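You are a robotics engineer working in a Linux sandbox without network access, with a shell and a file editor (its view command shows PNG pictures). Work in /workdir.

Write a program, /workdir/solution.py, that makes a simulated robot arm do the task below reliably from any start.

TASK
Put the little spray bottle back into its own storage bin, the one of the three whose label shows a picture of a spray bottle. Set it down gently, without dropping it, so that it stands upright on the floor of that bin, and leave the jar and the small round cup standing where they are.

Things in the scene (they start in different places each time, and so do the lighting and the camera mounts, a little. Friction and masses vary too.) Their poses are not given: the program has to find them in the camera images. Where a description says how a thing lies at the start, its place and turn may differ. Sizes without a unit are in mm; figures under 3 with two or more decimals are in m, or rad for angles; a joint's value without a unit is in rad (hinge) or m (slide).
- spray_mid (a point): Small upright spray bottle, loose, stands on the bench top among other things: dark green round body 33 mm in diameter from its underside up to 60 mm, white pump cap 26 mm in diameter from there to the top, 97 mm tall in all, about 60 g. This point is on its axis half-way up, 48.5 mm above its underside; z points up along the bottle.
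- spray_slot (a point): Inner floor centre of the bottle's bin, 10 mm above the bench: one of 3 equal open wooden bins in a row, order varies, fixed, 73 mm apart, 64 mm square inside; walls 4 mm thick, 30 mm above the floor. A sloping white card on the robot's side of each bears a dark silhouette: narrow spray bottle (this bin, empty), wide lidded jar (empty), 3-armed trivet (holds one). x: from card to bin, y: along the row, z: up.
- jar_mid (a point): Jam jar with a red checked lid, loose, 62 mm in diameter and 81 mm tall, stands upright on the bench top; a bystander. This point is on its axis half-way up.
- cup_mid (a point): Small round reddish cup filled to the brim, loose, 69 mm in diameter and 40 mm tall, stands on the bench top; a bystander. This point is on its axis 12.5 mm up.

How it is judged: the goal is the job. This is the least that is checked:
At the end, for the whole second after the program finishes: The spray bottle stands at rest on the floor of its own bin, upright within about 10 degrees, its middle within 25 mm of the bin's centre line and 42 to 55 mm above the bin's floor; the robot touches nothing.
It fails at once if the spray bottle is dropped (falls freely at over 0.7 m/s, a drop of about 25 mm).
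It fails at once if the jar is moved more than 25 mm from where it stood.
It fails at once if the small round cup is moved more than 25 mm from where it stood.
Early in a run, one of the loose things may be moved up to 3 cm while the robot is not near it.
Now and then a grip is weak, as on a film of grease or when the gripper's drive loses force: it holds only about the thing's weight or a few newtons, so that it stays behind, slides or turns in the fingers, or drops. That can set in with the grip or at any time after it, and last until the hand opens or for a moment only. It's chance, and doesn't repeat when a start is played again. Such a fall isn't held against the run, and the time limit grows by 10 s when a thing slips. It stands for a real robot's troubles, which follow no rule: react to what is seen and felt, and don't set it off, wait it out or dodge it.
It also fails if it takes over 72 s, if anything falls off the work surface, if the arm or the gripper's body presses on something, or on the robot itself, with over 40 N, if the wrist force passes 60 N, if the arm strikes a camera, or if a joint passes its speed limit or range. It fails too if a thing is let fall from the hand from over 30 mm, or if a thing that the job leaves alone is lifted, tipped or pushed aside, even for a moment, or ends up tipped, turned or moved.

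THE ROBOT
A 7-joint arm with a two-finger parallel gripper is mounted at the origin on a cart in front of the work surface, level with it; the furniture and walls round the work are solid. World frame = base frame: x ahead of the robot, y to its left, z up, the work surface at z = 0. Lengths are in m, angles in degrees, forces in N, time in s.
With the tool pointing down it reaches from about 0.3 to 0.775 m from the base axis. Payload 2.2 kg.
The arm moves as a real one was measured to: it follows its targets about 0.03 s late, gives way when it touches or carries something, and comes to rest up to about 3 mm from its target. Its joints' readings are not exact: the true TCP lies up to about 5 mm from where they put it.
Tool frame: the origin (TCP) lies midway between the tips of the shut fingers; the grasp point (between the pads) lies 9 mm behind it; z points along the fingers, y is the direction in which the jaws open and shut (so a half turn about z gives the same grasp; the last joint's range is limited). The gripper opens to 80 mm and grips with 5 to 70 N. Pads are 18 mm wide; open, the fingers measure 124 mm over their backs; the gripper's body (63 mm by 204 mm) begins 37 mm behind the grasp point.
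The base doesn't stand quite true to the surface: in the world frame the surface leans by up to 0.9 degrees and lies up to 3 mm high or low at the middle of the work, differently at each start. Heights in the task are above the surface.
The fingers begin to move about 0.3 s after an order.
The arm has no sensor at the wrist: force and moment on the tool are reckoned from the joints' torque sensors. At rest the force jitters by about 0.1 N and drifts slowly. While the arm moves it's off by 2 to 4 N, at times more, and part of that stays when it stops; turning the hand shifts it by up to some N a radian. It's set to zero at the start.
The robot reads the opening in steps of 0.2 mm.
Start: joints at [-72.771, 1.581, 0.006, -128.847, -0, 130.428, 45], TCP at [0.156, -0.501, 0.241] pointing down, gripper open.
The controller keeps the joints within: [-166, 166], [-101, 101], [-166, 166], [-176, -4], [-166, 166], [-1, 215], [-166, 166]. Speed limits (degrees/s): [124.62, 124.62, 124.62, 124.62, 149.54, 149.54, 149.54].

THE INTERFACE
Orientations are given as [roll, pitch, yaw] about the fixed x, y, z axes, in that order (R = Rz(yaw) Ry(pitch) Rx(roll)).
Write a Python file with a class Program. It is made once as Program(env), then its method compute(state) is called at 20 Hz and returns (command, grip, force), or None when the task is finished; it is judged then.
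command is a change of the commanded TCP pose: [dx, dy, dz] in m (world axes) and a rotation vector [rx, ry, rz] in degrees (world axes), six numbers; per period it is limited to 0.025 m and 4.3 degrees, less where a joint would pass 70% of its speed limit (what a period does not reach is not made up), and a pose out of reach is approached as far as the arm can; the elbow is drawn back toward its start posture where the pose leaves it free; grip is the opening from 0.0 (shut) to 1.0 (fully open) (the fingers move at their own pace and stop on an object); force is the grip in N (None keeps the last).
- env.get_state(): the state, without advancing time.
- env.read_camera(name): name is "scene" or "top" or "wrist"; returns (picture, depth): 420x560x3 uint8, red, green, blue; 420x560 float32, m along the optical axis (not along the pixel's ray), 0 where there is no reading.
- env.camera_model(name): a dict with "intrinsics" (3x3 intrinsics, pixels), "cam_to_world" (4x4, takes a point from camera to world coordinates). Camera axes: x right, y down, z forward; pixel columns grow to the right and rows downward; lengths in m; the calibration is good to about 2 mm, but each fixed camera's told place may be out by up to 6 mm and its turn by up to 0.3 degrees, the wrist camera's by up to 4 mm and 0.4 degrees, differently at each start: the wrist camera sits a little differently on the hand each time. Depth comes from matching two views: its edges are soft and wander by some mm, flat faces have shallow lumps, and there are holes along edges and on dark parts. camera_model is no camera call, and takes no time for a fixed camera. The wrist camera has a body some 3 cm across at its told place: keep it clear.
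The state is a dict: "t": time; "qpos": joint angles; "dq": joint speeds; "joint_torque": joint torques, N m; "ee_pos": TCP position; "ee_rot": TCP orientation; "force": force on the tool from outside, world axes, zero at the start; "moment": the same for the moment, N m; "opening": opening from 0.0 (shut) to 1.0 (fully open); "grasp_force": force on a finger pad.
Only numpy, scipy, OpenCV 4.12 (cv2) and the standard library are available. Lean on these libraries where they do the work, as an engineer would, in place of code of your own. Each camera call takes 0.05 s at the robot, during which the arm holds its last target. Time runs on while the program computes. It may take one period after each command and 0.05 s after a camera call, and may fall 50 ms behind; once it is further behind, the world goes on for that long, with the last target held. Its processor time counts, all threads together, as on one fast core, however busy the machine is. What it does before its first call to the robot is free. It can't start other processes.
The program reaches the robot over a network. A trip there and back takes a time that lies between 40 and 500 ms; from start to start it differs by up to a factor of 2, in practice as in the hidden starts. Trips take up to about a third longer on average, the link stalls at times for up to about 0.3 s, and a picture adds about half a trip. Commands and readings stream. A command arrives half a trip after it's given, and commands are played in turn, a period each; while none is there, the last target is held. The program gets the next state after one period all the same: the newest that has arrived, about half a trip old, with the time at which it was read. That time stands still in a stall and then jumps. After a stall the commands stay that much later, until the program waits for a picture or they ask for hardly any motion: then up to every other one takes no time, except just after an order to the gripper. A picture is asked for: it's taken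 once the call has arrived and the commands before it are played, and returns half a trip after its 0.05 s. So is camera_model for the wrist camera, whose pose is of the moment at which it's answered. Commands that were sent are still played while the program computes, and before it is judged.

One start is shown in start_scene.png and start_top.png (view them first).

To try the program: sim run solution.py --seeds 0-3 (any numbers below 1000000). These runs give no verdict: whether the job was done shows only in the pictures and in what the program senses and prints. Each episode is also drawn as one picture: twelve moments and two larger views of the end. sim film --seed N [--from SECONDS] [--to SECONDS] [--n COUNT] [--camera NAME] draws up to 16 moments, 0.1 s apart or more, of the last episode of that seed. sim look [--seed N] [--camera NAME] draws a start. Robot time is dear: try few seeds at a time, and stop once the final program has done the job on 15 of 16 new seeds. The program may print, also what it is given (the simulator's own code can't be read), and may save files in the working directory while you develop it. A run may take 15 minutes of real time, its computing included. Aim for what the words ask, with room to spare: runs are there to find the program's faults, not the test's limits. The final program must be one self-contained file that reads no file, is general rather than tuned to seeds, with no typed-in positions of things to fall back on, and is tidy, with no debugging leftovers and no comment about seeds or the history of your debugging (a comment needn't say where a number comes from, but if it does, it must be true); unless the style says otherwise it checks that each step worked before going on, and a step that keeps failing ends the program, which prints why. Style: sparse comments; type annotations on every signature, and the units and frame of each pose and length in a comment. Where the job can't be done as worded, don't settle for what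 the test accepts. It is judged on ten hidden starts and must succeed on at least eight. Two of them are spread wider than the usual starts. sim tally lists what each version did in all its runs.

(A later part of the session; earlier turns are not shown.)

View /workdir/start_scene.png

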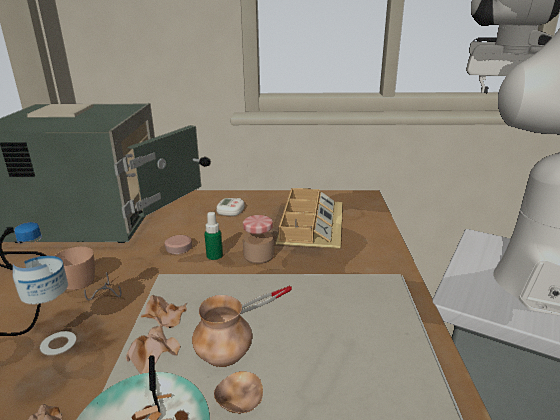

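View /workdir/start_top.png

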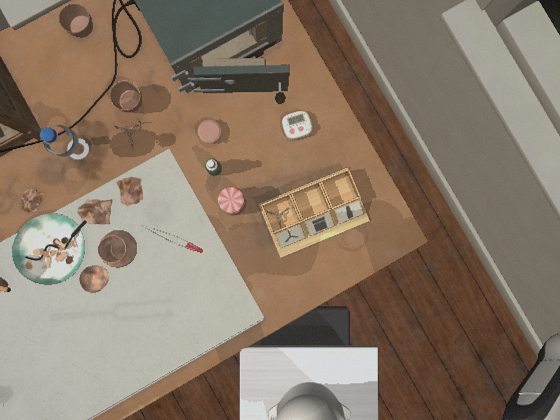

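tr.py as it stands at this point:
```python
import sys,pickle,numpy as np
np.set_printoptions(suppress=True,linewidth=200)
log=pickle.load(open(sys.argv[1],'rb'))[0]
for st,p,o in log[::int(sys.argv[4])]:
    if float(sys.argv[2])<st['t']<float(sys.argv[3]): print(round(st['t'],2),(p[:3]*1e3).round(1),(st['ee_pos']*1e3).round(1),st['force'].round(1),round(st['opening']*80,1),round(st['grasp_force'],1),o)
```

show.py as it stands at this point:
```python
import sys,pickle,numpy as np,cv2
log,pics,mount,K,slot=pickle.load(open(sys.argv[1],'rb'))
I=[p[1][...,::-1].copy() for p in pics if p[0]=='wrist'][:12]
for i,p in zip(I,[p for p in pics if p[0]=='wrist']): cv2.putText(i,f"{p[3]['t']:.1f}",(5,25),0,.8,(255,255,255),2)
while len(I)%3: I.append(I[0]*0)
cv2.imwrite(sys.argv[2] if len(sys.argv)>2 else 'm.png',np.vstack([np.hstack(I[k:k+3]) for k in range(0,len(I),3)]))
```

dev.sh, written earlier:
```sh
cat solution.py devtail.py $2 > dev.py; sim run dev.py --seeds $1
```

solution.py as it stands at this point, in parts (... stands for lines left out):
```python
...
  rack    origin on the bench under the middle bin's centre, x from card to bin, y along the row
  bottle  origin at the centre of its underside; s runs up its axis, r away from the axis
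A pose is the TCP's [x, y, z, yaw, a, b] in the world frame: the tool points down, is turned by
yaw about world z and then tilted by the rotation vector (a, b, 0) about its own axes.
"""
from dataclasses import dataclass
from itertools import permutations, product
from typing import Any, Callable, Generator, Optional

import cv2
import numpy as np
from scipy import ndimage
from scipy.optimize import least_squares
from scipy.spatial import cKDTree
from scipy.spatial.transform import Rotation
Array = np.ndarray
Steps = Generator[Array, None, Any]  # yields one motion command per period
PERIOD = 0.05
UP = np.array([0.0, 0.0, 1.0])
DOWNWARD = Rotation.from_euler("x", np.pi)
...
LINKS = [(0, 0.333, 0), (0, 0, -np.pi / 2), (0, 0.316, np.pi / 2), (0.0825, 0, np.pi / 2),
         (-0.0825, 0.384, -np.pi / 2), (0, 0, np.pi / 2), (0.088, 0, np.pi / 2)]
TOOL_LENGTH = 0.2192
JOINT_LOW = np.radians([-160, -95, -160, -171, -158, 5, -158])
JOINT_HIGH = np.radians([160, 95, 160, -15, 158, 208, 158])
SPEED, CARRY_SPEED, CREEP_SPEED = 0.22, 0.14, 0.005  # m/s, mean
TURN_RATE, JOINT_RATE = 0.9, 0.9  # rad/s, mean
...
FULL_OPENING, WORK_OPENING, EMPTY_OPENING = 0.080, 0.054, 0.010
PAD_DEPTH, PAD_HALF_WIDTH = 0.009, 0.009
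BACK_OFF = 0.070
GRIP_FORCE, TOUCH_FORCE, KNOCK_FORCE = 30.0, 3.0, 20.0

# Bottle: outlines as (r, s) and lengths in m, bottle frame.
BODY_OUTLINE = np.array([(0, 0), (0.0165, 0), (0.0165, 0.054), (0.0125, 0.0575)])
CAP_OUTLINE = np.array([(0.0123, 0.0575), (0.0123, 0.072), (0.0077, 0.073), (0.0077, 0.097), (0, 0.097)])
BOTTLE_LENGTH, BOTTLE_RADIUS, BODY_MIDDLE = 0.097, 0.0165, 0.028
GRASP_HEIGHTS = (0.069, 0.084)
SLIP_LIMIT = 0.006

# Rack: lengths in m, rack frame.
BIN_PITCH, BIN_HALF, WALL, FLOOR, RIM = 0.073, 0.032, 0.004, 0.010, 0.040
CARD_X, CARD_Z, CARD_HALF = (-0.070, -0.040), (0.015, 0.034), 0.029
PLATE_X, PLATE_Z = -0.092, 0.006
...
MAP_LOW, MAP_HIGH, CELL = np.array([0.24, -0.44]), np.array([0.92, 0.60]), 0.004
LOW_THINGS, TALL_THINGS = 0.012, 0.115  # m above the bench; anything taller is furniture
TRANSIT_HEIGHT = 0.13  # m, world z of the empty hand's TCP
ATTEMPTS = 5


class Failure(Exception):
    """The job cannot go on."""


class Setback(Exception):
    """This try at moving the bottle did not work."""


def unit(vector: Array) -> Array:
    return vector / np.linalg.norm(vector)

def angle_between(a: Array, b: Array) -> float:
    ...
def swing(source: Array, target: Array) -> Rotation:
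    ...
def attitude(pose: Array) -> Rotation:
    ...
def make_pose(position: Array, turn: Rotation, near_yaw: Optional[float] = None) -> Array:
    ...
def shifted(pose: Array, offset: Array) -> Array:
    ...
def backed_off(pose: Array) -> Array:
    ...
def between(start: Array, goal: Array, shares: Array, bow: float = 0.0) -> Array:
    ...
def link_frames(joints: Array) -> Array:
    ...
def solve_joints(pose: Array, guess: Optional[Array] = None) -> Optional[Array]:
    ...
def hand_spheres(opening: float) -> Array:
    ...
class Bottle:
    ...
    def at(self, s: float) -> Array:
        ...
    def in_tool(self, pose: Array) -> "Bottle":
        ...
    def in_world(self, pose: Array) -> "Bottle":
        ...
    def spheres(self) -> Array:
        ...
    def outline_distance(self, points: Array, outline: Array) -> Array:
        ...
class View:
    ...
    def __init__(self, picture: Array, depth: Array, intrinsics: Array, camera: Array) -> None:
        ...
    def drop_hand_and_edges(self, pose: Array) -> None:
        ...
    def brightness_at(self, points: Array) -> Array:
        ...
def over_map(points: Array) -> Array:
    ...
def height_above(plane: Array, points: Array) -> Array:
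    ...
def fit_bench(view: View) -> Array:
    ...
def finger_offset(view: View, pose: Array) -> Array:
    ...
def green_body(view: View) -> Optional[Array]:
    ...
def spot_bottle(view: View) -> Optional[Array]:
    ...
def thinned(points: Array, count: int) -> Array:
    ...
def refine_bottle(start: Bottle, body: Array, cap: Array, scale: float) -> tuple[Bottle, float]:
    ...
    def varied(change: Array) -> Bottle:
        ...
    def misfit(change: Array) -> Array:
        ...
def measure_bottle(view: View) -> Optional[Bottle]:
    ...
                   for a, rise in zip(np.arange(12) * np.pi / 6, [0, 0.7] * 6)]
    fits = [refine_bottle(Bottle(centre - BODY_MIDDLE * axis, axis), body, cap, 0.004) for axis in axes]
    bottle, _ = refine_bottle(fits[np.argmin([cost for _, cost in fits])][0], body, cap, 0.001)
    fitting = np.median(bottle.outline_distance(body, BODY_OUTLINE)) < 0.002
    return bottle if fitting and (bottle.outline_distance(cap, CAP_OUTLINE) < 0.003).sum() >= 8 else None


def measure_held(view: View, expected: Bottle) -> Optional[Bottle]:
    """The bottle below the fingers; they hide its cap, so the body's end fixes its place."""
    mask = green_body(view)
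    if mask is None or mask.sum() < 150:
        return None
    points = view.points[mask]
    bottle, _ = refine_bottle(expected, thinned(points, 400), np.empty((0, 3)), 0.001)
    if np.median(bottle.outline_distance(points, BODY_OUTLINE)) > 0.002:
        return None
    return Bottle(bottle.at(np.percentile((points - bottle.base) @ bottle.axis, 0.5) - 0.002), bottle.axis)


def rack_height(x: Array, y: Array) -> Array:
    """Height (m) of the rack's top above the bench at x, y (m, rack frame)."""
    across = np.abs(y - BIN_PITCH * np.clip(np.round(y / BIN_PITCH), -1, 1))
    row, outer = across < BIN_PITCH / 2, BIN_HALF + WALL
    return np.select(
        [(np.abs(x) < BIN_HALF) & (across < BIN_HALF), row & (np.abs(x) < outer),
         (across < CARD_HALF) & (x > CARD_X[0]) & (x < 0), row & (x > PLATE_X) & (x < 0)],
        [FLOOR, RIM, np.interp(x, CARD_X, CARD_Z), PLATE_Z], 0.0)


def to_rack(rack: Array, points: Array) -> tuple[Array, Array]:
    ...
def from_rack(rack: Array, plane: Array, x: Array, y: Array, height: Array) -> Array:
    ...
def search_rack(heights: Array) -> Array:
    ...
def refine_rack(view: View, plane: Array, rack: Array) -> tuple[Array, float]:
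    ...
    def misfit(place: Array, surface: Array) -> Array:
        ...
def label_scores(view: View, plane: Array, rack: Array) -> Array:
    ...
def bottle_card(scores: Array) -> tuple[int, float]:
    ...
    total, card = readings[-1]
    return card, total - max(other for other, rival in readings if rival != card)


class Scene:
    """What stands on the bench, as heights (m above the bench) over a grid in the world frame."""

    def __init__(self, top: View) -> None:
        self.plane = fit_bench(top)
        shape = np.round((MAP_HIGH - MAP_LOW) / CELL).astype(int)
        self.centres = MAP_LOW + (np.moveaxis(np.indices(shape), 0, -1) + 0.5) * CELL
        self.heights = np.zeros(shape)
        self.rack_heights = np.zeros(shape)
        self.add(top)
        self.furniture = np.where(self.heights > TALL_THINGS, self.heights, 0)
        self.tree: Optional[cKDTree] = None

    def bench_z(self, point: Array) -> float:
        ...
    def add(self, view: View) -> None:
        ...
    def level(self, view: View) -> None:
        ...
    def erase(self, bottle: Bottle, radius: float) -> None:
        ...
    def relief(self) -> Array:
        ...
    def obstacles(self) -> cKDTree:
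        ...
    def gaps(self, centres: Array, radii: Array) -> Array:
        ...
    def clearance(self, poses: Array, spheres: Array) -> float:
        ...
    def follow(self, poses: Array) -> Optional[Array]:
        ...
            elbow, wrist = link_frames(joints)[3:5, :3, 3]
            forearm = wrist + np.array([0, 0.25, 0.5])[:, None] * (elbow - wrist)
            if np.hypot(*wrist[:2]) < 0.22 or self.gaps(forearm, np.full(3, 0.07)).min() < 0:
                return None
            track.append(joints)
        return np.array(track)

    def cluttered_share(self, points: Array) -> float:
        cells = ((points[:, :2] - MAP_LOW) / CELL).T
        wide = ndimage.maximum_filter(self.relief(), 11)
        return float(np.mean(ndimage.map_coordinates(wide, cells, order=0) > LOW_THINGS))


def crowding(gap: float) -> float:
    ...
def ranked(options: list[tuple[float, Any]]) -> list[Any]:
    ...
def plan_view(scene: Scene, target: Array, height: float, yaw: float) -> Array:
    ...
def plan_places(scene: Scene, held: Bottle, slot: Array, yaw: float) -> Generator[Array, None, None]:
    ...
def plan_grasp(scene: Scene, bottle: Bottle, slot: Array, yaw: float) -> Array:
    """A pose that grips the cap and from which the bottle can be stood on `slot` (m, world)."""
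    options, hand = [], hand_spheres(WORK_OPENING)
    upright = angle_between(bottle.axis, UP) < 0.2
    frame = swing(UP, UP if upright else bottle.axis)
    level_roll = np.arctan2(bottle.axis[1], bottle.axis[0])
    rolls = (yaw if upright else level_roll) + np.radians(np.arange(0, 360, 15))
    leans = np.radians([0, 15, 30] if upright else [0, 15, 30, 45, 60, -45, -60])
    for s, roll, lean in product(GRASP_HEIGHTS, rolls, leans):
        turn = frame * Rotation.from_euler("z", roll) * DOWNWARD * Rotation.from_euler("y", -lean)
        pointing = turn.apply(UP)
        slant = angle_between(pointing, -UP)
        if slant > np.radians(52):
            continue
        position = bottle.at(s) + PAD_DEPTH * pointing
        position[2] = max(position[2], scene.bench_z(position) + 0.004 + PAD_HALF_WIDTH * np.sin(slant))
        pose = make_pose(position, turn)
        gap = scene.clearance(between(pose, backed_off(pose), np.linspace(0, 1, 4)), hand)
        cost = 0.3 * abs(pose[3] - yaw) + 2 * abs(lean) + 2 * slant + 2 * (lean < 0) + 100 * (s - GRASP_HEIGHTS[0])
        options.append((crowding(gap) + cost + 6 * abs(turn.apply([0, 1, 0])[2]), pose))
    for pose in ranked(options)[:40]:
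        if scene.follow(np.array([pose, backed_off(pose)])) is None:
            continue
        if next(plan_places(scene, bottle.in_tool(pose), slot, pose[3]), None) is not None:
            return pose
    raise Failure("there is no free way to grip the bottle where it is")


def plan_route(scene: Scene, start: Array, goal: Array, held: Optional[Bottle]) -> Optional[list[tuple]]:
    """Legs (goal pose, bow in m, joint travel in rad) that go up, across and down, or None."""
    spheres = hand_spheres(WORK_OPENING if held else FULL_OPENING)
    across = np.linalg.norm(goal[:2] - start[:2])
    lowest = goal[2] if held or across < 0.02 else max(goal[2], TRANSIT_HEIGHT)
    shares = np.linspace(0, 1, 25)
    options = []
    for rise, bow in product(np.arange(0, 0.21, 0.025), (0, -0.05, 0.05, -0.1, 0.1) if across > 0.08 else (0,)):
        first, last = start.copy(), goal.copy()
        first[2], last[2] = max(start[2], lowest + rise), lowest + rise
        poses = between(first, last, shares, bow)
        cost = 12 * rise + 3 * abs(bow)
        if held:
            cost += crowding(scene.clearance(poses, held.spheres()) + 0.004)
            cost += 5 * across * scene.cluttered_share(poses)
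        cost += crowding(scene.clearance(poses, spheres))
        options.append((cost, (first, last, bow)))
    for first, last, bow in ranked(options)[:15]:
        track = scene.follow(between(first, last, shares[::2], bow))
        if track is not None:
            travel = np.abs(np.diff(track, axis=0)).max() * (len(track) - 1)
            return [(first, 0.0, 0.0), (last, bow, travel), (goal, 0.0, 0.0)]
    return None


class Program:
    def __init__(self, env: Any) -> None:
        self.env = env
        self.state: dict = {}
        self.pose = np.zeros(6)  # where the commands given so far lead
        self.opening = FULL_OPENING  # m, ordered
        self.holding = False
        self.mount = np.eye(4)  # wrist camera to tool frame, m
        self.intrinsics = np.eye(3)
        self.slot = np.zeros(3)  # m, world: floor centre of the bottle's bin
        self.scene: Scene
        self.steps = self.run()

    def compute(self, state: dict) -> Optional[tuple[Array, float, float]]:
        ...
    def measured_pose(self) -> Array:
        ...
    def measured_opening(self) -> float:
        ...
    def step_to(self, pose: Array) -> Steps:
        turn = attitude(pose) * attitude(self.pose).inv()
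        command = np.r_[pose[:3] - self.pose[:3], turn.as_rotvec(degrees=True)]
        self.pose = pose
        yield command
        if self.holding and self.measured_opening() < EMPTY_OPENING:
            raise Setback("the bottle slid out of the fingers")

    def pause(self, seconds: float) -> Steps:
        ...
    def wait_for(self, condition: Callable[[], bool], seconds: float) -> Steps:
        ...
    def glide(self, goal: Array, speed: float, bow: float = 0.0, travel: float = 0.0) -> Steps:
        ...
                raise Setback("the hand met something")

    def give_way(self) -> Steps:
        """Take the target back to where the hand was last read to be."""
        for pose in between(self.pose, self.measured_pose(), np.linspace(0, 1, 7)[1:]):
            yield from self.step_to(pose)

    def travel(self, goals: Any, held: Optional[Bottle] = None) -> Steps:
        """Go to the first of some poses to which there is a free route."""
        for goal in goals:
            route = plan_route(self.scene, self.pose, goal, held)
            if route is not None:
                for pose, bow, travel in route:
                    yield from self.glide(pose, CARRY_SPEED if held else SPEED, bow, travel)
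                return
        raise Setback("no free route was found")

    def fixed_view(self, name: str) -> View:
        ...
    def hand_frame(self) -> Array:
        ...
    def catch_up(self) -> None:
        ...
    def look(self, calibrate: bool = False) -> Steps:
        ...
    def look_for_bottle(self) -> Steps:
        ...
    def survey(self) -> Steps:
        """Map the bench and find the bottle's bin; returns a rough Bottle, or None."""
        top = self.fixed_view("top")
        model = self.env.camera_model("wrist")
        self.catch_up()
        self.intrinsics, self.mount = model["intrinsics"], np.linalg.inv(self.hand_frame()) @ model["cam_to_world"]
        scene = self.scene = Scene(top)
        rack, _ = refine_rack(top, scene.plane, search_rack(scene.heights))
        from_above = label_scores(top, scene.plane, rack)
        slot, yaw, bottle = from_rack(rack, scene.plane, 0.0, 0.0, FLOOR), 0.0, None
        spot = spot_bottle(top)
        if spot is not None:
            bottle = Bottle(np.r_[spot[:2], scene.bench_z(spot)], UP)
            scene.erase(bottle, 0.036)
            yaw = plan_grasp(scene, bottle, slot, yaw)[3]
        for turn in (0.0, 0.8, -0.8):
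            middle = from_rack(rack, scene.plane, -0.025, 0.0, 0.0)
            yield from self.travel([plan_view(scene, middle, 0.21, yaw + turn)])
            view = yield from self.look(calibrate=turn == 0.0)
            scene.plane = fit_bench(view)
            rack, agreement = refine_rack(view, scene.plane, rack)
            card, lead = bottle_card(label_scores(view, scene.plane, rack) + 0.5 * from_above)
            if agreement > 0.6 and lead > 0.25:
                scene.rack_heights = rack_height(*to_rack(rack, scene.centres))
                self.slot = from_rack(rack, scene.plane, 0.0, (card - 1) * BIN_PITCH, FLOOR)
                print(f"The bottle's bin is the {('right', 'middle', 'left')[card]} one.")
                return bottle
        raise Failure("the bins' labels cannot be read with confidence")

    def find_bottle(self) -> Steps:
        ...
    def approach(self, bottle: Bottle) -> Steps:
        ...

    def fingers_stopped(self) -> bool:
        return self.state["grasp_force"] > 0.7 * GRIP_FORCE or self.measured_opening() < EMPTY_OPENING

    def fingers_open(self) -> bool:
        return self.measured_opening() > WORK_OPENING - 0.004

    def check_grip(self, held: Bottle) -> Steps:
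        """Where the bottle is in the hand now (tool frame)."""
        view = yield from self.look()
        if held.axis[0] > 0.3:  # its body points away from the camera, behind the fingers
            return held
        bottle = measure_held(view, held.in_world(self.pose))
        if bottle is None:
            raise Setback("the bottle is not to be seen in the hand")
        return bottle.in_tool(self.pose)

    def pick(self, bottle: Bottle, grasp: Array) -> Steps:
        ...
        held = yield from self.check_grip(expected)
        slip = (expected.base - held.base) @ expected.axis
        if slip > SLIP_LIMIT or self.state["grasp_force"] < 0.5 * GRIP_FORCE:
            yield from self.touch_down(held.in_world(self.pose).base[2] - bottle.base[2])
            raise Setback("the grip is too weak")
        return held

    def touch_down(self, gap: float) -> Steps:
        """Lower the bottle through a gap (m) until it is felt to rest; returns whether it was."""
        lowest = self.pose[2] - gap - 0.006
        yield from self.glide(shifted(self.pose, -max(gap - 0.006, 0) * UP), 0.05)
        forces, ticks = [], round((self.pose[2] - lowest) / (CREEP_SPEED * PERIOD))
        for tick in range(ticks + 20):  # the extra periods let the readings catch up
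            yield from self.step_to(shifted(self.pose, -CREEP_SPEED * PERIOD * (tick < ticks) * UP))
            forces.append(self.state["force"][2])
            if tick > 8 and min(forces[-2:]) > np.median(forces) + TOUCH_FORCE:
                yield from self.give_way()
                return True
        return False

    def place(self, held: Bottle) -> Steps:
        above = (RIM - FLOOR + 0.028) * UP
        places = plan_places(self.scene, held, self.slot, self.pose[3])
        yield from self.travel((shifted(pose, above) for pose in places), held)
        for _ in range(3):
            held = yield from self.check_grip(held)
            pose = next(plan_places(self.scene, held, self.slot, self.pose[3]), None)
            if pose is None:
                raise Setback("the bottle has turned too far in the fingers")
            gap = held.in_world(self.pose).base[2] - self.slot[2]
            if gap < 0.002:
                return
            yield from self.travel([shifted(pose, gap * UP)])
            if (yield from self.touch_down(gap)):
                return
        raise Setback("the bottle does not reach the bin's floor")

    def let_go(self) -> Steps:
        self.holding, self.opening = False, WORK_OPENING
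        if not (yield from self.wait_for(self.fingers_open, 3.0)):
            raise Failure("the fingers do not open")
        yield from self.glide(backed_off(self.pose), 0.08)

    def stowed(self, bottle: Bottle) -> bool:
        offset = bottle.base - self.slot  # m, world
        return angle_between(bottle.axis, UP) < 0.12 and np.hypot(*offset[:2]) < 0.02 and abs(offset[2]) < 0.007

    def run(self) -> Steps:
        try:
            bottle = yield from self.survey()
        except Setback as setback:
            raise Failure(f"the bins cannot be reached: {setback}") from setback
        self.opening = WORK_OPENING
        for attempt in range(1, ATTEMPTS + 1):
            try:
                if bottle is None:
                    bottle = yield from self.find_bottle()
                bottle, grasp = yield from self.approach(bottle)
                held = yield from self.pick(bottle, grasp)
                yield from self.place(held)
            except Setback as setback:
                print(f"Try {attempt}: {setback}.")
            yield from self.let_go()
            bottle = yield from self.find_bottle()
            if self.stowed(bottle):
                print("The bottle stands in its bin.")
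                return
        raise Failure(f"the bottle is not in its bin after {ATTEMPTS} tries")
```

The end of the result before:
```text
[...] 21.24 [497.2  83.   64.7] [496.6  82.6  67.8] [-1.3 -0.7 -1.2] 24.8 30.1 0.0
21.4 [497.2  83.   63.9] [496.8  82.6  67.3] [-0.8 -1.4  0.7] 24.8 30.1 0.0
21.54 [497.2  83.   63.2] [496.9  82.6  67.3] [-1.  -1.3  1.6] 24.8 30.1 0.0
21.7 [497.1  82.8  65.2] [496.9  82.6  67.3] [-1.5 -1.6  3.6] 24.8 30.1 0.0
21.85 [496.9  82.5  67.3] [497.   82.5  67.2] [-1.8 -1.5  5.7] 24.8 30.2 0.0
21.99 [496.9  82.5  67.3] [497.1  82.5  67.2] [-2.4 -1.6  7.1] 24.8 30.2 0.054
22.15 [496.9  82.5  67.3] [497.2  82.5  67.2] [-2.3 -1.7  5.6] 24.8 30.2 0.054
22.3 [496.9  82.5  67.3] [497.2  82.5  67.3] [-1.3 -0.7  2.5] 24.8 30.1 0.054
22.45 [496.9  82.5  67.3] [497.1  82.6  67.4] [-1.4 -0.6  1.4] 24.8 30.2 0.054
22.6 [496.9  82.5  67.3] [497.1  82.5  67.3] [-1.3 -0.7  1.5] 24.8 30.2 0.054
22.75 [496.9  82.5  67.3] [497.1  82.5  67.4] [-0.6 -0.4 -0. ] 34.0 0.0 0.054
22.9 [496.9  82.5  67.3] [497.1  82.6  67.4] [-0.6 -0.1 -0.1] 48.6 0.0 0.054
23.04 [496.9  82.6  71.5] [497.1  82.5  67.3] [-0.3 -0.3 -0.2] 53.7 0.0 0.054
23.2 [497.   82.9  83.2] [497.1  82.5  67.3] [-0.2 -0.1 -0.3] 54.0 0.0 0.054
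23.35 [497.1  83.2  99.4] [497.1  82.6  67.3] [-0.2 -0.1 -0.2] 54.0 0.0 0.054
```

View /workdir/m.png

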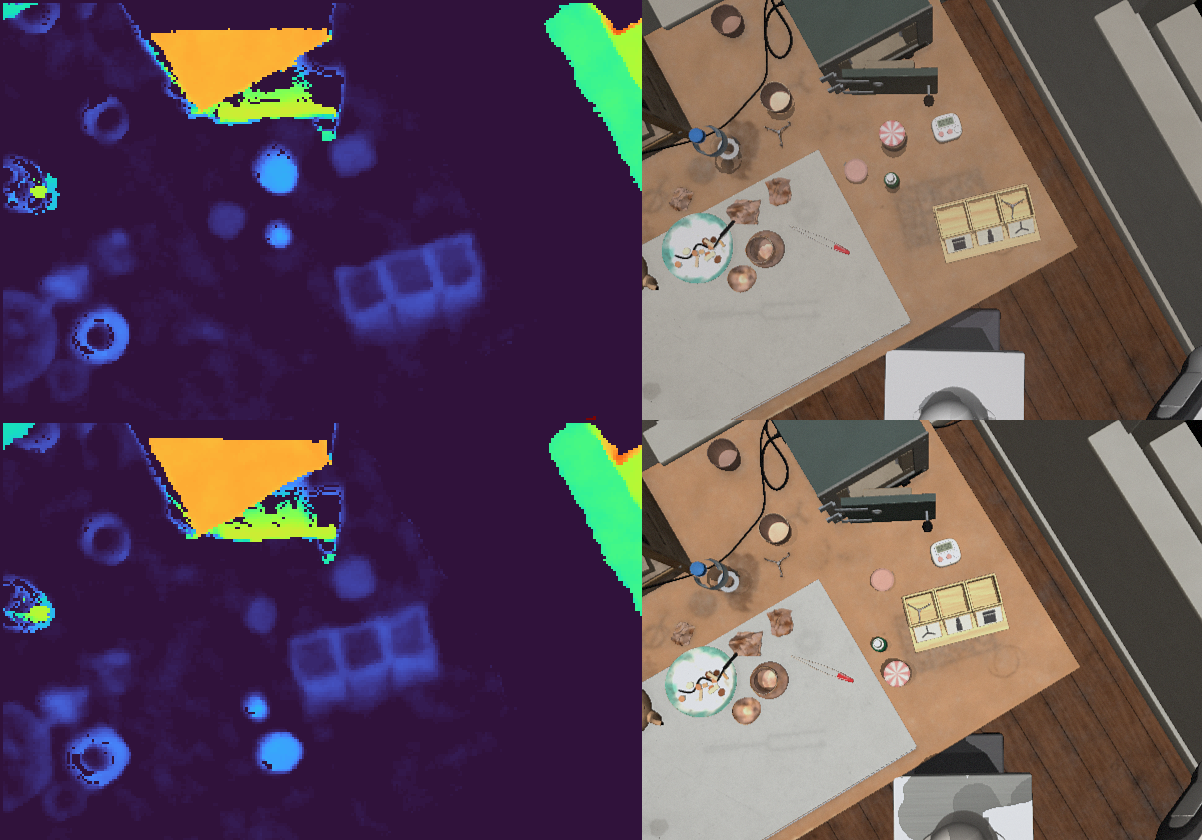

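```bash
cd /workdir; cat > ed.py <<'E'
s=open('solution.py').read()
def rep(a,b):
    global s
    assert s.count(a)==1,(s.count(a),a)
    s=s.replace(a,b)
def span(a,b,new):
    global s
    i=s.index(a);j=s.index(b,i) if b else len(s);s=s[:i]+new+s[j:]
def done(): open('solution.py','w').write(s)
E
python3 - <<'E'
from ed import *
rep("(0.069, 0.084)","(0.074, 0.085)")
rep("class Setback(Exception):","class Setback(Failure):")
rep('''    def __init__(self, top: View) -> None:
''','''    def __init__(self, top: View, joints: Array) -> None:
''')
rep('''        self.add(top)
''','''        self.add(top)
        frames = link_frames(joints)
        arm = np.linspace(frames[0, :2, 3], frames[6, :2, 3], 12)
        self.heights[cKDTree(arm).query(self.centres)[0] < 0.18] = 0  # the robot is no obstacle to itself
''')
rep("Scene(top)",'Scene(top, np.radians(self.state["qpos"]))')
span("def measure_held","def rack_height",'''def measure_held(view: View, expected: Bottle, pose: Array) -> Optional[Bottle]:
    """The bottle below the fingers; they hide its cap, so the body's end fixes its place."""
    mask = green_body(view)
    if mask is None or mask.sum() < 150:
        return None
    points = view.points[mask]
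    body, no_cap = thinned(points, 400), np.empty((0, 3))
    for pivot in (0.0, 0.4, -0.4, 0.8, -0.8):  # it may have turned between the pads
        turn = Rotation.from_rotvec(pivot * attitude(pose).apply([0, 1, 0]))
        start = Bottle(pose[:3] + turn.apply(expected.base - pose[:3]), turn.apply(expected.axis))
        start = Bottle(start.at(np.percentile((body - start.base) @ start.axis, 1) - 0.004), start.axis)
        bottle, _ = refine_bottle(start, body, no_cap, 0.001)
        if np.percentile(bottle.outline_distance(points, BODY_OUTLINE), 70) < 0.0015:
            sight = angle_between(unit(view.camera[:3, 3] - bottle.base), bottle.axis)
            unseen = 0.0018 / max(np.sin(sight), 0.3)  # m; a band along the outline has no depth
            end = np.percentile((points - bottle.base) @ bottle.axis, 0.5) - unseen
            return Bottle(bottle.at(end), bottle.axis)
    return None


''')
rep('''    def cluttered_share(''','''    def support_z(self, point: Array) -> float:
        """World z (m) of what the bottle's underside would meet below a point (m, world)."""
        below = self.relief()[np.linalg.norm(self.centres - point[:2], axis=-1) < BOTTLE_RADIUS]
        return self.bench_z(point) + below.max(initial=0.0)

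    def cluttered_share(''')
rep('raise Failure("there is no free way to grip','raise Setback("there is no free way to grip')
span("def plan_route","    across = np.linalg",'''def plan_route(scene: Scene, start: Array, goal: Array, opening: float,
               held: Optional[Bottle]) -> Optional[list[tuple[Array, float, float]]]:
    """Legs (goal pose, bow in m, joint travel in rad) that go up, across and down, or None."""
    spheres = hand_spheres(max(opening, WORK_OPENING))
''')
rep("        self.holding = False\n","        self.held: Optional[Bottle] = None  # tool frame\n")
rep("if self.holding and self.measured_opening() < EMPTY_OPENING:\n","if self.held and self.measured_opening() < EMPTY_OPENING:\n            self.held = None\n")
rep("def travel(self, goals: Any, held: Optional[Bottle] = None)","def travel(self, goals: Iterable[Array])")
rep("Generator, Optional","Generator, Iterable, Optional")
rep("plan_route(self.scene, self.pose, goal, held)","plan_route(self.scene, self.pose, goal, self.opening, self.held)")
rep("CARRY_SPEED if held else","CARRY_SPEED if self.held else")
span("    def check_grip","    def touch_down",'''    def check_grip(self) -> Steps:
        """Look where the bottle is in the hand now."""
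        view = yield from self.look()
        if self.held.axis[0] > 0.3:  # its body points away from the camera, behind the fingers
            return
        bottle = measure_held(view, self.held.in_world(self.pose), self.pose)
        if bottle is None or np.linalg.norm(bottle.at(BOTTLE_LENGTH - 0.01) - self.pose[:3]) > 0.045:
            raise Setback("the bottle is not to be seen in the hand")
        self.held = bottle.in_tool(self.pose)

    def pick(self, bottle: Bottle, grasp: Array) -> Steps:
        """Grip the bottle, lift it a little and see that it has come along."""
        yield from self.glide(backed_off(grasp), SPEED)
        yield from self.glide(grasp, 0.06)
        self.opening = 0.0
        yield from self.wait_for(self.fingers_stopped, 2.5)
        if not EMPTY_OPENING < self.measured_opening() < 2 * BOTTLE_RADIUS + 0.004:
            raise Setback("the fingers did not close on the bottle")
        expected = self.held = bottle.in_tool(grasp)
        yield from self.glide(shifted(grasp, 0.016 * UP), 0.03)
        yield from self.check_grip()
        slip = np.linalg.norm((expected.base - self.held.base)[[0, 2]] * [0.5, 1])
        if slip > SLIP_LIMIT or self.state["grasp_force"] < 0.5 * GRIP_FORCE:
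            raise Setback("the grip is too weak")

''')
span("    def place(","    def stowed",'''    def place(self) -> Steps:
        """Carry the bottle over its bin and stand it on the floor."""
        above = (RIM - FLOOR + 0.026) * UP
        yield from self.travel(shifted(pose, above) for pose in plan_places(self.scene, self.held, self.slot, self.pose[3]))
        for _ in range(3):
            yield from self.check_grip()
            pose = next(plan_places(self.scene, self.held, self.slot, self.pose[3]), None)
            if pose is None:
                raise Setback("the bottle has turned too far in the fingers")
            gap = self.held.in_world(self.pose).base[2] - self.slot[2]
            if gap > 0.002:
                yield from self.glide(shifted(pose, gap * UP), CARRY_SPEED)
            if gap <= 0.002 or (yield from self.touch_down(gap)):
                self.held = None
                return
        raise Setback("the bottle does not reach the bin's floor")

    def put_back(self) -> Steps:
        """Lower a bottle that is still in the hand onto whatever is below it."""
        bottle = self.held.in_world(self.pose)
        self.held = None
        rim = BOTTLE_RADIUS * np.sin(angle_between(bottle.axis, UP))
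        gap = bottle.base[2] - rim - self.scene.support_z(bottle.base)
        if gap > 0.001:
            yield from self.touch_down(gap)

    def let_go(self) -> Steps:
        if self.held:
            yield from self.put_back()
        self.opening = WORK_OPENING
        if not (yield from self.wait_for(self.fingers_open, 3.0)):
            raise Failure("the fingers do not open")
        if self.pose[2] < 0.2:
            yield from self.glide(backed_off(self.pose), 0.08)

''')
span("    def run(",None,'''    def run(self) -> Steps:
        bottle = yield from self.survey()
        self.opening = WORK_OPENING
        if bottle is None:
            bottle = yield from self.find_bottle()
        for attempt in range(1, ATTEMPTS + 1):
            try:
                bottle, grasp = yield from self.approach(bottle)
                yield from self.pick(bottle, grasp)
                yield from self.place()
            except Setback as setback:
                print(f"Try {attempt}: {setback}.")
            yield from self.let_go()
            bottle = yield from self.find_bottle()
            if self.stowed(bottle):
                print("The bottle stands in its bin.")
                return
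        raise Failure(f"the bottle is not in its bin after {ATTEMPTS} tries")
''')
done()
E
cat > drop.py <<'E'

_P2 = Program
class Program(_P2):
    k=None; n=0
    def compute(s, st):
        r = super().compute(st)
        if r is None: return r
        if s.k is None and s.held and np.linalg.norm(r[0][:2])>0.003:
            s.n+=1
            if s.n>=DELAY: s.k=0; print('INJECT', st['t'], s.pose.round(3))
        if s.k is not None and s.k<5:
            s.k+=1; return r[0],0.45,r[2]
        return r
DELAY=3
E
sh dev.sh 3-4 drop.py
```

```text
seed 3: ran (44.16 s, 3.95 s of it while the program computed)
  peaks (forces smoothed over 0.04 s; joint_speed as a share of its limit): {'wrist_N': 7.17, 'joint_speed': 0.5}
  printed:
      [0.9] refine_rack 0.14s (array([0.524, 0.013, 0.318]), 0.8)
      [0.9] plan_grasp 0.56s ([526.0, 213.0, 62.0, 0.0, -0.0, 0.0], 69)
      [0.9] plan_route 0.15s ([515.0, 5.0, 210.0, 0.0, -0.0, 0.0], 0)
      [5.6] finger_offset 0.08s [-0.5 -0.3  0. ]
      [5.6] refine_rack 0.11s (array([0.52 , 0.014, 0.324]), 0.86)
      [5.6] bottle_card 0.00s (2, np.float64(1.38))
    The bottle's bin is the left one.
      [5.6] plan_grasp 0.60s ([526.0, 213.0, 62.0, -0.0, -0.0, -0.0], 69)
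      [5.6] plan_route 0.71s ([526.0, 213.0, 132.0, -0.0, -0.0, -0.0], 0)
      [8.9] measure_bottle 0.66s ([546.7, 205.4, -1.9], [-0.005, 0.013, 1.0])
      [8.9] plan_grasp 0.76s ([546.0, 206.0, 63.0, -0.0, -0.0, 0.0], 50)
      [8.9] plan_route 0.11s ([546.0, 206.0, 133.0, -0.0, -0.0, 0.0], 0)
      [11.2] measure_bottle 0.61s ([547.1, 206.3, -1.6], [-0.014, -0.005, 1.0])
      [11.2] plan_grasp 0.57s ([546.0, 206.0, 63.0, -0.0, -0.0, 0.0], 50)
      [15.6] measure_held 0.04s (([1.5, -1.1, 65.2], [-0.015, 0.028, -0.999]), 'exp', ([1.1, -0.4, 65.0], [-0.014, 0.005, -1.0]), 'open', 24.8, 30.0)
      [15.6] plan_route 0.42s ([497.0, 84.0, 153.0, -0.0, -2.0, -1.0], 0)
    INJECT 16.95 [ 0.54   0.191  0.153 -0.002 -0.004 -0.003]
    Try 1: the bottle slid out of the fingers.
      [21.5] measure_bottle 0.39s ([517.9, 191.2, 13.0], [-0.224, 0.974, 0.011])
      [21.5] plan_grasp 0.14s ([502.0, 259.0, 6.0, 103.0, -0.0, -29.0], 32)
      [21.5] plan_route 0.26s ([495.0, 292.0, 130.0, 103.0, -0.0, -29.0], 0)
      [25.9] measure_bottle 0.31s ([520.6, 189.4, 16.7], [-0.219, 0.976, -0.003])
      [25.9] plan_grasp 0.12s ([505.0, 257.0, 9.0, 103.0, -0.0, -30.0], 33)
      [30.2] plan_route 0.39s ([495.0, 90.0, 132.0, 103.0, -0.0, 60.0], 0)
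      [42.3] measure_bottle 0.43s ([495.9, 83.4, 6.9], [-0.007, -0.006, 1.0])
    The bottle stands in its bin.
    data/r_1799218031183701856.pk slot [0.497  0.0829 0.0065]
seed 4: ran (41.49 s, 3.77 s of it while the program computed)
  peaks (forces smoothed over 0.04 s; joint_speed as a share of its limit): {'wrist_N': 8.41, 'joint_speed': 0.24}
  printed:
      [0.9] refine_rack 0.11s (array([ 0.464, -0.071,  0.154]), 0.83)
      [0.9] plan_grasp 0.52s ([549.0, 164.0, 61.0, 0.0, -0.0, 0.0], 50)
      [0.9] plan_route 0.18s ([454.0, -75.0, 210.0, 0.0, -0.0, 0.0], 0)
      [5.4] finger_offset 0.03s [ 0.1 -0.5  0. ]
      [5.4] refine_rack 0.17s (array([ 0.465, -0.075,  0.176]), 0.87)
      [5.4] bottle_card 0.00s (0, np.float64(1.26))
    The bottle's bin is the right one.
      [5.4] plan_grasp 0.48s ([549.0, 164.0, 61.0, -0.0, -0.0, 0.0], 49)
      [5.4] plan_route 0.59s ([549.0, 164.0, 131.0, -0.0, -0.0, 0.0], 0)
      [8.7] measure_bottle 0.64s ([570.6, 150.2, -2.5], [0.014, 0.008, 1.0])
      [8.7] plan_grasp 0.56s ([572.0, 151.0, 62.0, -0.0, -0.0, -0.0], 30)
      [8.7] plan_route 0.10s ([572.0, 151.0, 132.0, -0.0, -0.0, -0.0], 0)
      [11.1] measure_bottle 0.58s ([570.6, 149.2, -2.5], [0.015, 0.013, 1.0])
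      [11.1] plan_grasp 0.49s ([572.0, 150.0, 62.0, -0.0, -0.0, 0.0], 30)
      [15.6] measure_held 0.04s (([0.1, 1.0, 63.6], [-0.005, -0.013, -1.0]), 'exp', ([-1.1, 0.9, 65.0], [0.015, -0.013, -1.0]), 'open', 24.8, 30.0)
      [15.6] plan_route 0.40s ([478.0, -146.0, 129.0, -0.0, 1.0, -0.0], 0.05)
    INJECT 16.8667 [ 0.575  0.133  0.129 -0.002  0.001 -0.001]
    Try 1: the bottle slid out of the fingers.
      [21.4] measure_bottle 0.36s ([578.6, 85.7, -3.4], [0.002, -0.009, 1.0])
      [21.4] plan_grasp 0.33s ([579.0, 85.0, 62.0, -0.0, -0.0, 0.0], 25)
      [21.4] plan_route 0.39s ([579.0, 85.0, 132.0, -0.0, -0.0, 0.0], 0)
      [24.4] measure_bottle 0.40s ([579.7, 84.8, -2.2], [0.018, 0.003, 1.0])
      [24.4] plan_grasp 0.32s ([581.0, 85.0, 63.0, -0.0, -0.0, -0.0], 24)
      [29.0] measure_held 0.03s (([-0.5, 1.1, 63.8], [-0.001, -0.021, -1.0]), 'exp', ([-1.3, 0.2, 65.0], [0.018, -0.003, -1.0]), 'open', 24.8, 30.0)
      [29.0] plan_route 0.49s ([479.0, -147.0, 129.0, -0.0, 1.0, -0.0], 0.05)
      [33.1] measure_held 0.03s (([-0.6, 1.4, 63.2], [0.001, -0.025, -1.0]), 'exp', ([-0.5, 1.1, 63.8], [-0.001, -0.021, -1.0]), 'open', 24.8, 30.0)
      [39.7] measure_bottle 0.48s ([477.7, -144.7, 9.2], [0.012, 0.007, 1.0])
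    The bottle stands in its bin.
    data/r_1799218030167375096.pk slot [ 0.4782 -0.1465  0.0094]
seed 3 drawn, picture: /workdir/pics/film_11_3.png
seed 4 drawn, picture: /workdir/pics/film_11_4.png
2 run
```

View /workdir/pics/film_11_3.png

```bash
cd /workdir; python3 tr.py data/r_1799218031183701856.pk 26 41 5; python3 show.py data/r_1799218031183701856.pk
```

View /workdir/m.png

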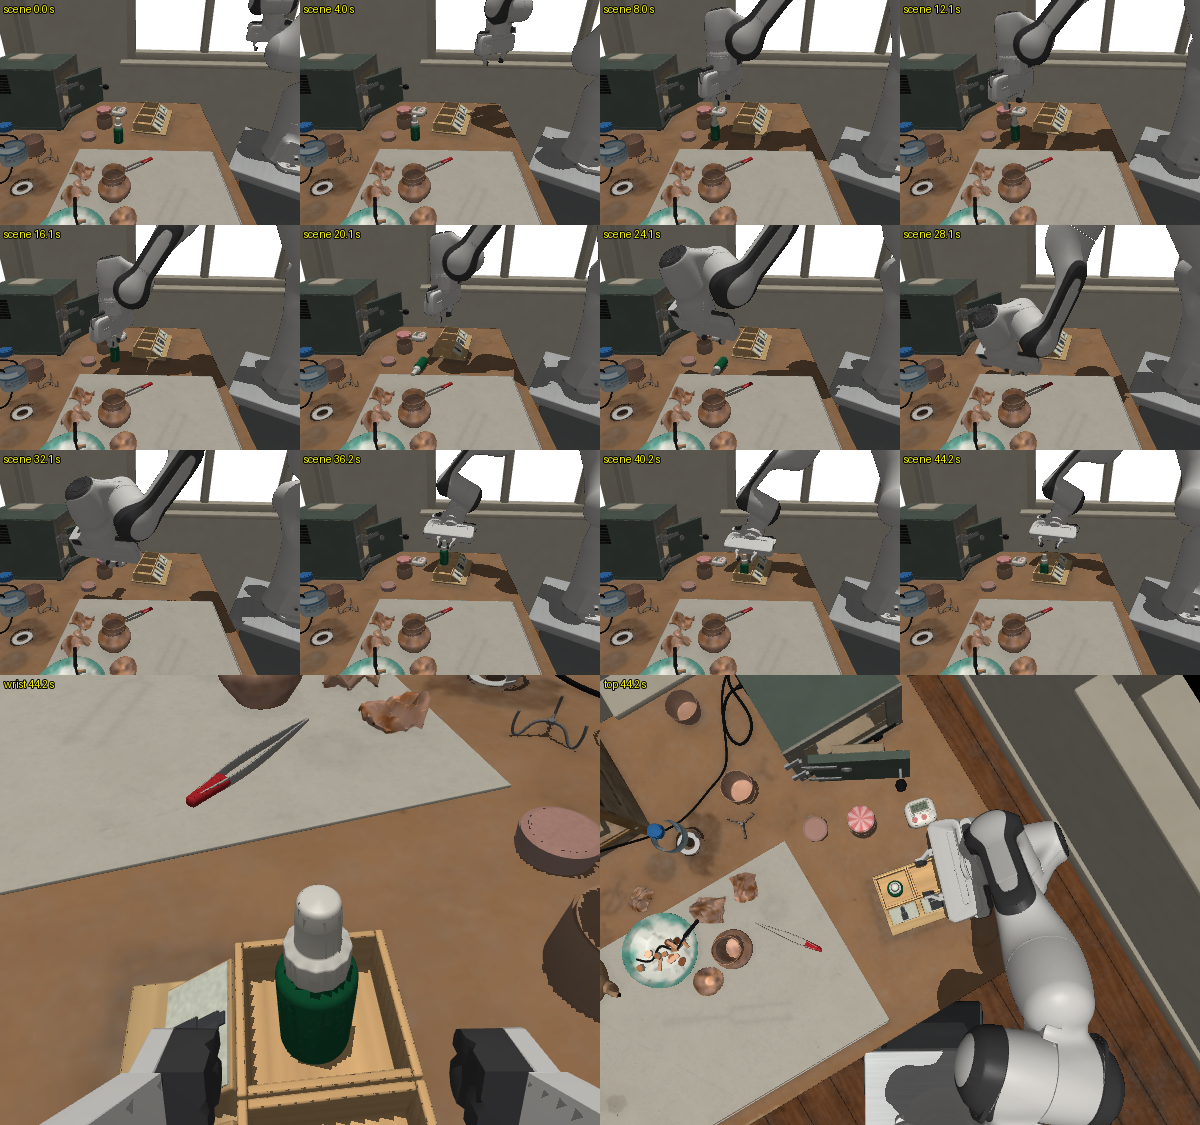

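```text
26.49 [497.8 291.4  69.6] [494.9 292.   67.3] [-1.5 -1.9 -1.2] 54.0 0.0 0.054
26.74 [498.9 286.5  61. ] [495.1 291.6  67.4] [-2.3 -2.4 -1.9] 54.0 0.0 0.054
26.99 [501.1 276.6  43.5] [497.8 291.4  70.1] [-0.5 -1.5 -0.5] 54.0 0.0 0.054
27.24 [503.5 265.8  24.5] [498.9 286.   60.8] [-2.  -1.2 -0.6] 54.0 0.0 0.054
27.49 [505.1 258.5  11.6] [500.8 275.7  42.6] [-2.2 -1.1 -0.6] 54.0 0.0 0.054
27.74 [505.4 257.2   9.3] [503.1 264.9  23.1] [-0.9 -1.6 -1.9] 54.0 0.0 0.0
27.98 [505.4 257.2   9.3] [504.9 258.2  11. ] [-1.4 -3.1 -1. ] 54.0 0.0 0.0
28.24 [505.4 257.2   9.3] [505.6 257.2   9.3] [-2.1 -2.4 -1.2] 54.0 0.0 0.0
28.49 [505.4 257.2   9.3] [505.5 257.2   9.7] [-1.6 -2.  -1.5] 48.6 0.0 0.0
28.74 [505.4 257.2   9.7] [505.4 257.3   9.7] [-1.4 -2.  -1.4] 25.0 30.1 0.0
28.99 [505.4 257.2  18.5] [505.4 257.3   9.7] [-1.4 -1.7 -1.4] 24.8 30.0 0.0
29.24 [505.4 257.2  25.3] [505.5 257.3   9.8] [-1.6 -1.9 -2.2] 24.8 30.0 0.0
29.49 [505.4 257.2  25.3] [506.7 257.9  17.2] [-0.3 -1.3 -2.6] 24.8 30.0 0.0
30.6 [505.5 257.4  32.9] [505.5 257.4  25.1] [-1.1 -1.4 -0.4] 24.8 30.0 0.0
30.85 [505.5 257.4  60.6] [505.5 257.4  25.1] [-1.1 -1.5 -0.5] 24.8 30.0 0.0
31.1 [505.5 257.4  96.4] [506.8 257.8  31.5] [-0.9 -1.9 -3.1] 24.8 30.0 0.0
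31.35 [505.5 257.4 124.2] [507.  258.   60.2] [-2.6 -2.3 -2.8] 24.8 30.0 0.0
31.59 [505.5 257.3 132. ] [506.9 258.   96.1] [-2.2 -2.4 -0.6] 24.8 30.0 0.0
31.85 [505.3 253.7 132. ] [506.6 257.8 125. ] [-1.6 -2.4 -0.9] 24.8 30.0 0.0
32.1 [504.8 245.1 132. ] [506.1 257.4 132. ] [-1.2 -0.8 -2. ] 24.8 30.0 0.0
32.35 [504.  232.1 132. ] [506.1 254.4 131.4] [-2.3 -2.3 -2.1] 24.8 30.0 0.0
32.6 [503.  215.5 132. ] [505.9 245.1 131.8] [-1.2 -2.7 -1.3] 24.8 30.0 0.0
32.85 [501.9 196.3 132. ] [505.5 231.5 131.9] [-0.7 -1.5 -2.3] 24.8 30.0 0.0
33.1 [500.6 175.7 132. ] [504.4 214.3 131.8] [-1.5 -1.8 -0.7] 24.8 30.0 0.0
33.35 [499.4 155.  132. ] [502.8 194.4 131.5] [-2.3 -2.9 -1.2] 24.8 30.0 0.0
33.59 [498.2 135.4 132. ] [501.3 174.1 130.9] [-1.4 -1.4 -2.8] 24.8 30.0 0.0
33.85 [497.2 118.2 132. ] [498.  152.4 132. ] [-1.9 -1.  -2.4] 24.8 30.0 0.0
34.1 [496.3 104.4 132. ] [496.7 133.3 131.4] [-0.6 -1.6 -2.2] 24.8 30.0 0.0
34.35 [495.8  94.9 132. ] [495.7 116.4 131.7] [-0.5 -0.2 -1.6] 24.8 30.0 0.0
34.6 [495.5  90.3 132. ] [494.9 103.  131.3] [-1.7 -1.4 -3.5] 24.8 30.0 0.0
34.85 [495.5  89.9 132. ] [494.6  93.7 131.2] [-1.6 -2.  -3. ] 24.8 30.0 0.0
35.76 [495.3  89.9 132.2] [495.2  89.9 132.2] [-1.4 -2.1 -1.3] 24.8 30.0 0.0
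36.02 [495.5  89.9 131.1] [495.2  89.9 132.2] [-1.5 -2.1 -1.3] 24.8 30.0 0.0
36.27 [495.5  89.9 119.6] [495.1  90.2 132.2] [-1.8 -1.9 -1.6] 24.8 30.0 0.0
36.52 [495.5  89.9 101.5] [495.   89.8 131.3] [-1.9 -1.2 -1.5] 24.8 30.0 0.0
36.76 [495.5  89.9  86.3] [494.8  90.2 120. ] [-1.7 -2.4 -1.7] 24.8 30.0 0.0
37.02 [495.5  89.9  81.7] [494.7  90.  100.7] [-0.2 -0.7 -1.9] 24.8 30.0 0.0
37.27 [495.5  89.9  80.5] [494.8  90.1  85.3] [-1.8 -2.3 -1. ] 24.8 30.0 0.0
37.52 [495.5  89.9  79.2] [495.2  90.   81.4] [-0.5 -1.7 -1.5] 24.8 30.0 0.0
37.77 [495.5  89.9  78. ] [495.2  89.9  80.3] [-1.7 -2.2 -2.2] 24.8 30.0 0.0
38.02 [495.5  89.9  76.7] [495.2  89.9  79.2] [-2.5 -1.7 -2. ] 24.8 30.0 0.0
38.27 [495.5  89.9  75.5] [495.   89.9  77.8] [-1.9 -3.2 -2. ] 24.8 30.0 0.0
38.52 [495.5  89.9  74.2] [495.   89.9  76.6] [-1.9 -3.3 -1.7] 24.8 30.0 0.0
38.77 [495.5  89.9  73. ] [495.   89.9  76. ] [-1.3 -2.9 -0.4] 24.8 30.0 0.0
39.01 [495.4  89.9  72.6] [495.1  89.9  75.9] [-2. -3.  2.] 24.8 30.0 0.0
39.27 [495.1  89.9  75.9] [495.1  89.8  75.8] [-2.2 -3.1  4.7] 24.8 30.0 0.0
39.52 [495.1  89.9  75.9] [495.1  89.7  75.9] [-2.3 -2.6  4.4] 24.8 30.0 0.054
39.77 [495.1  89.9  75.9] [495.5  90.   76. ] [-1.5 -2.2  0. ] 24.8 30.0 0.054
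40.02 [495.1  89.9  75.9] [495.4  89.8  76. ] [-2.  -2.5 -0.2] 24.8 30.0 0.054
40.27 [495.1  89.9  75.9] [495.5  89.9  76.2] [-2.  -2.4 -0.3] 43.7 0.0 0.054
40.51 [496.5  83.6  79.6] [495.4  89.8  76.1] [-2.  -2.7 -0.5] 53.9 0.0 0.054
40.77 [501.2  62.7  91.9] [495.4  89.9  76.2] [-2.2 -2.4 -0.5] 54.0 0.0 0.054
```

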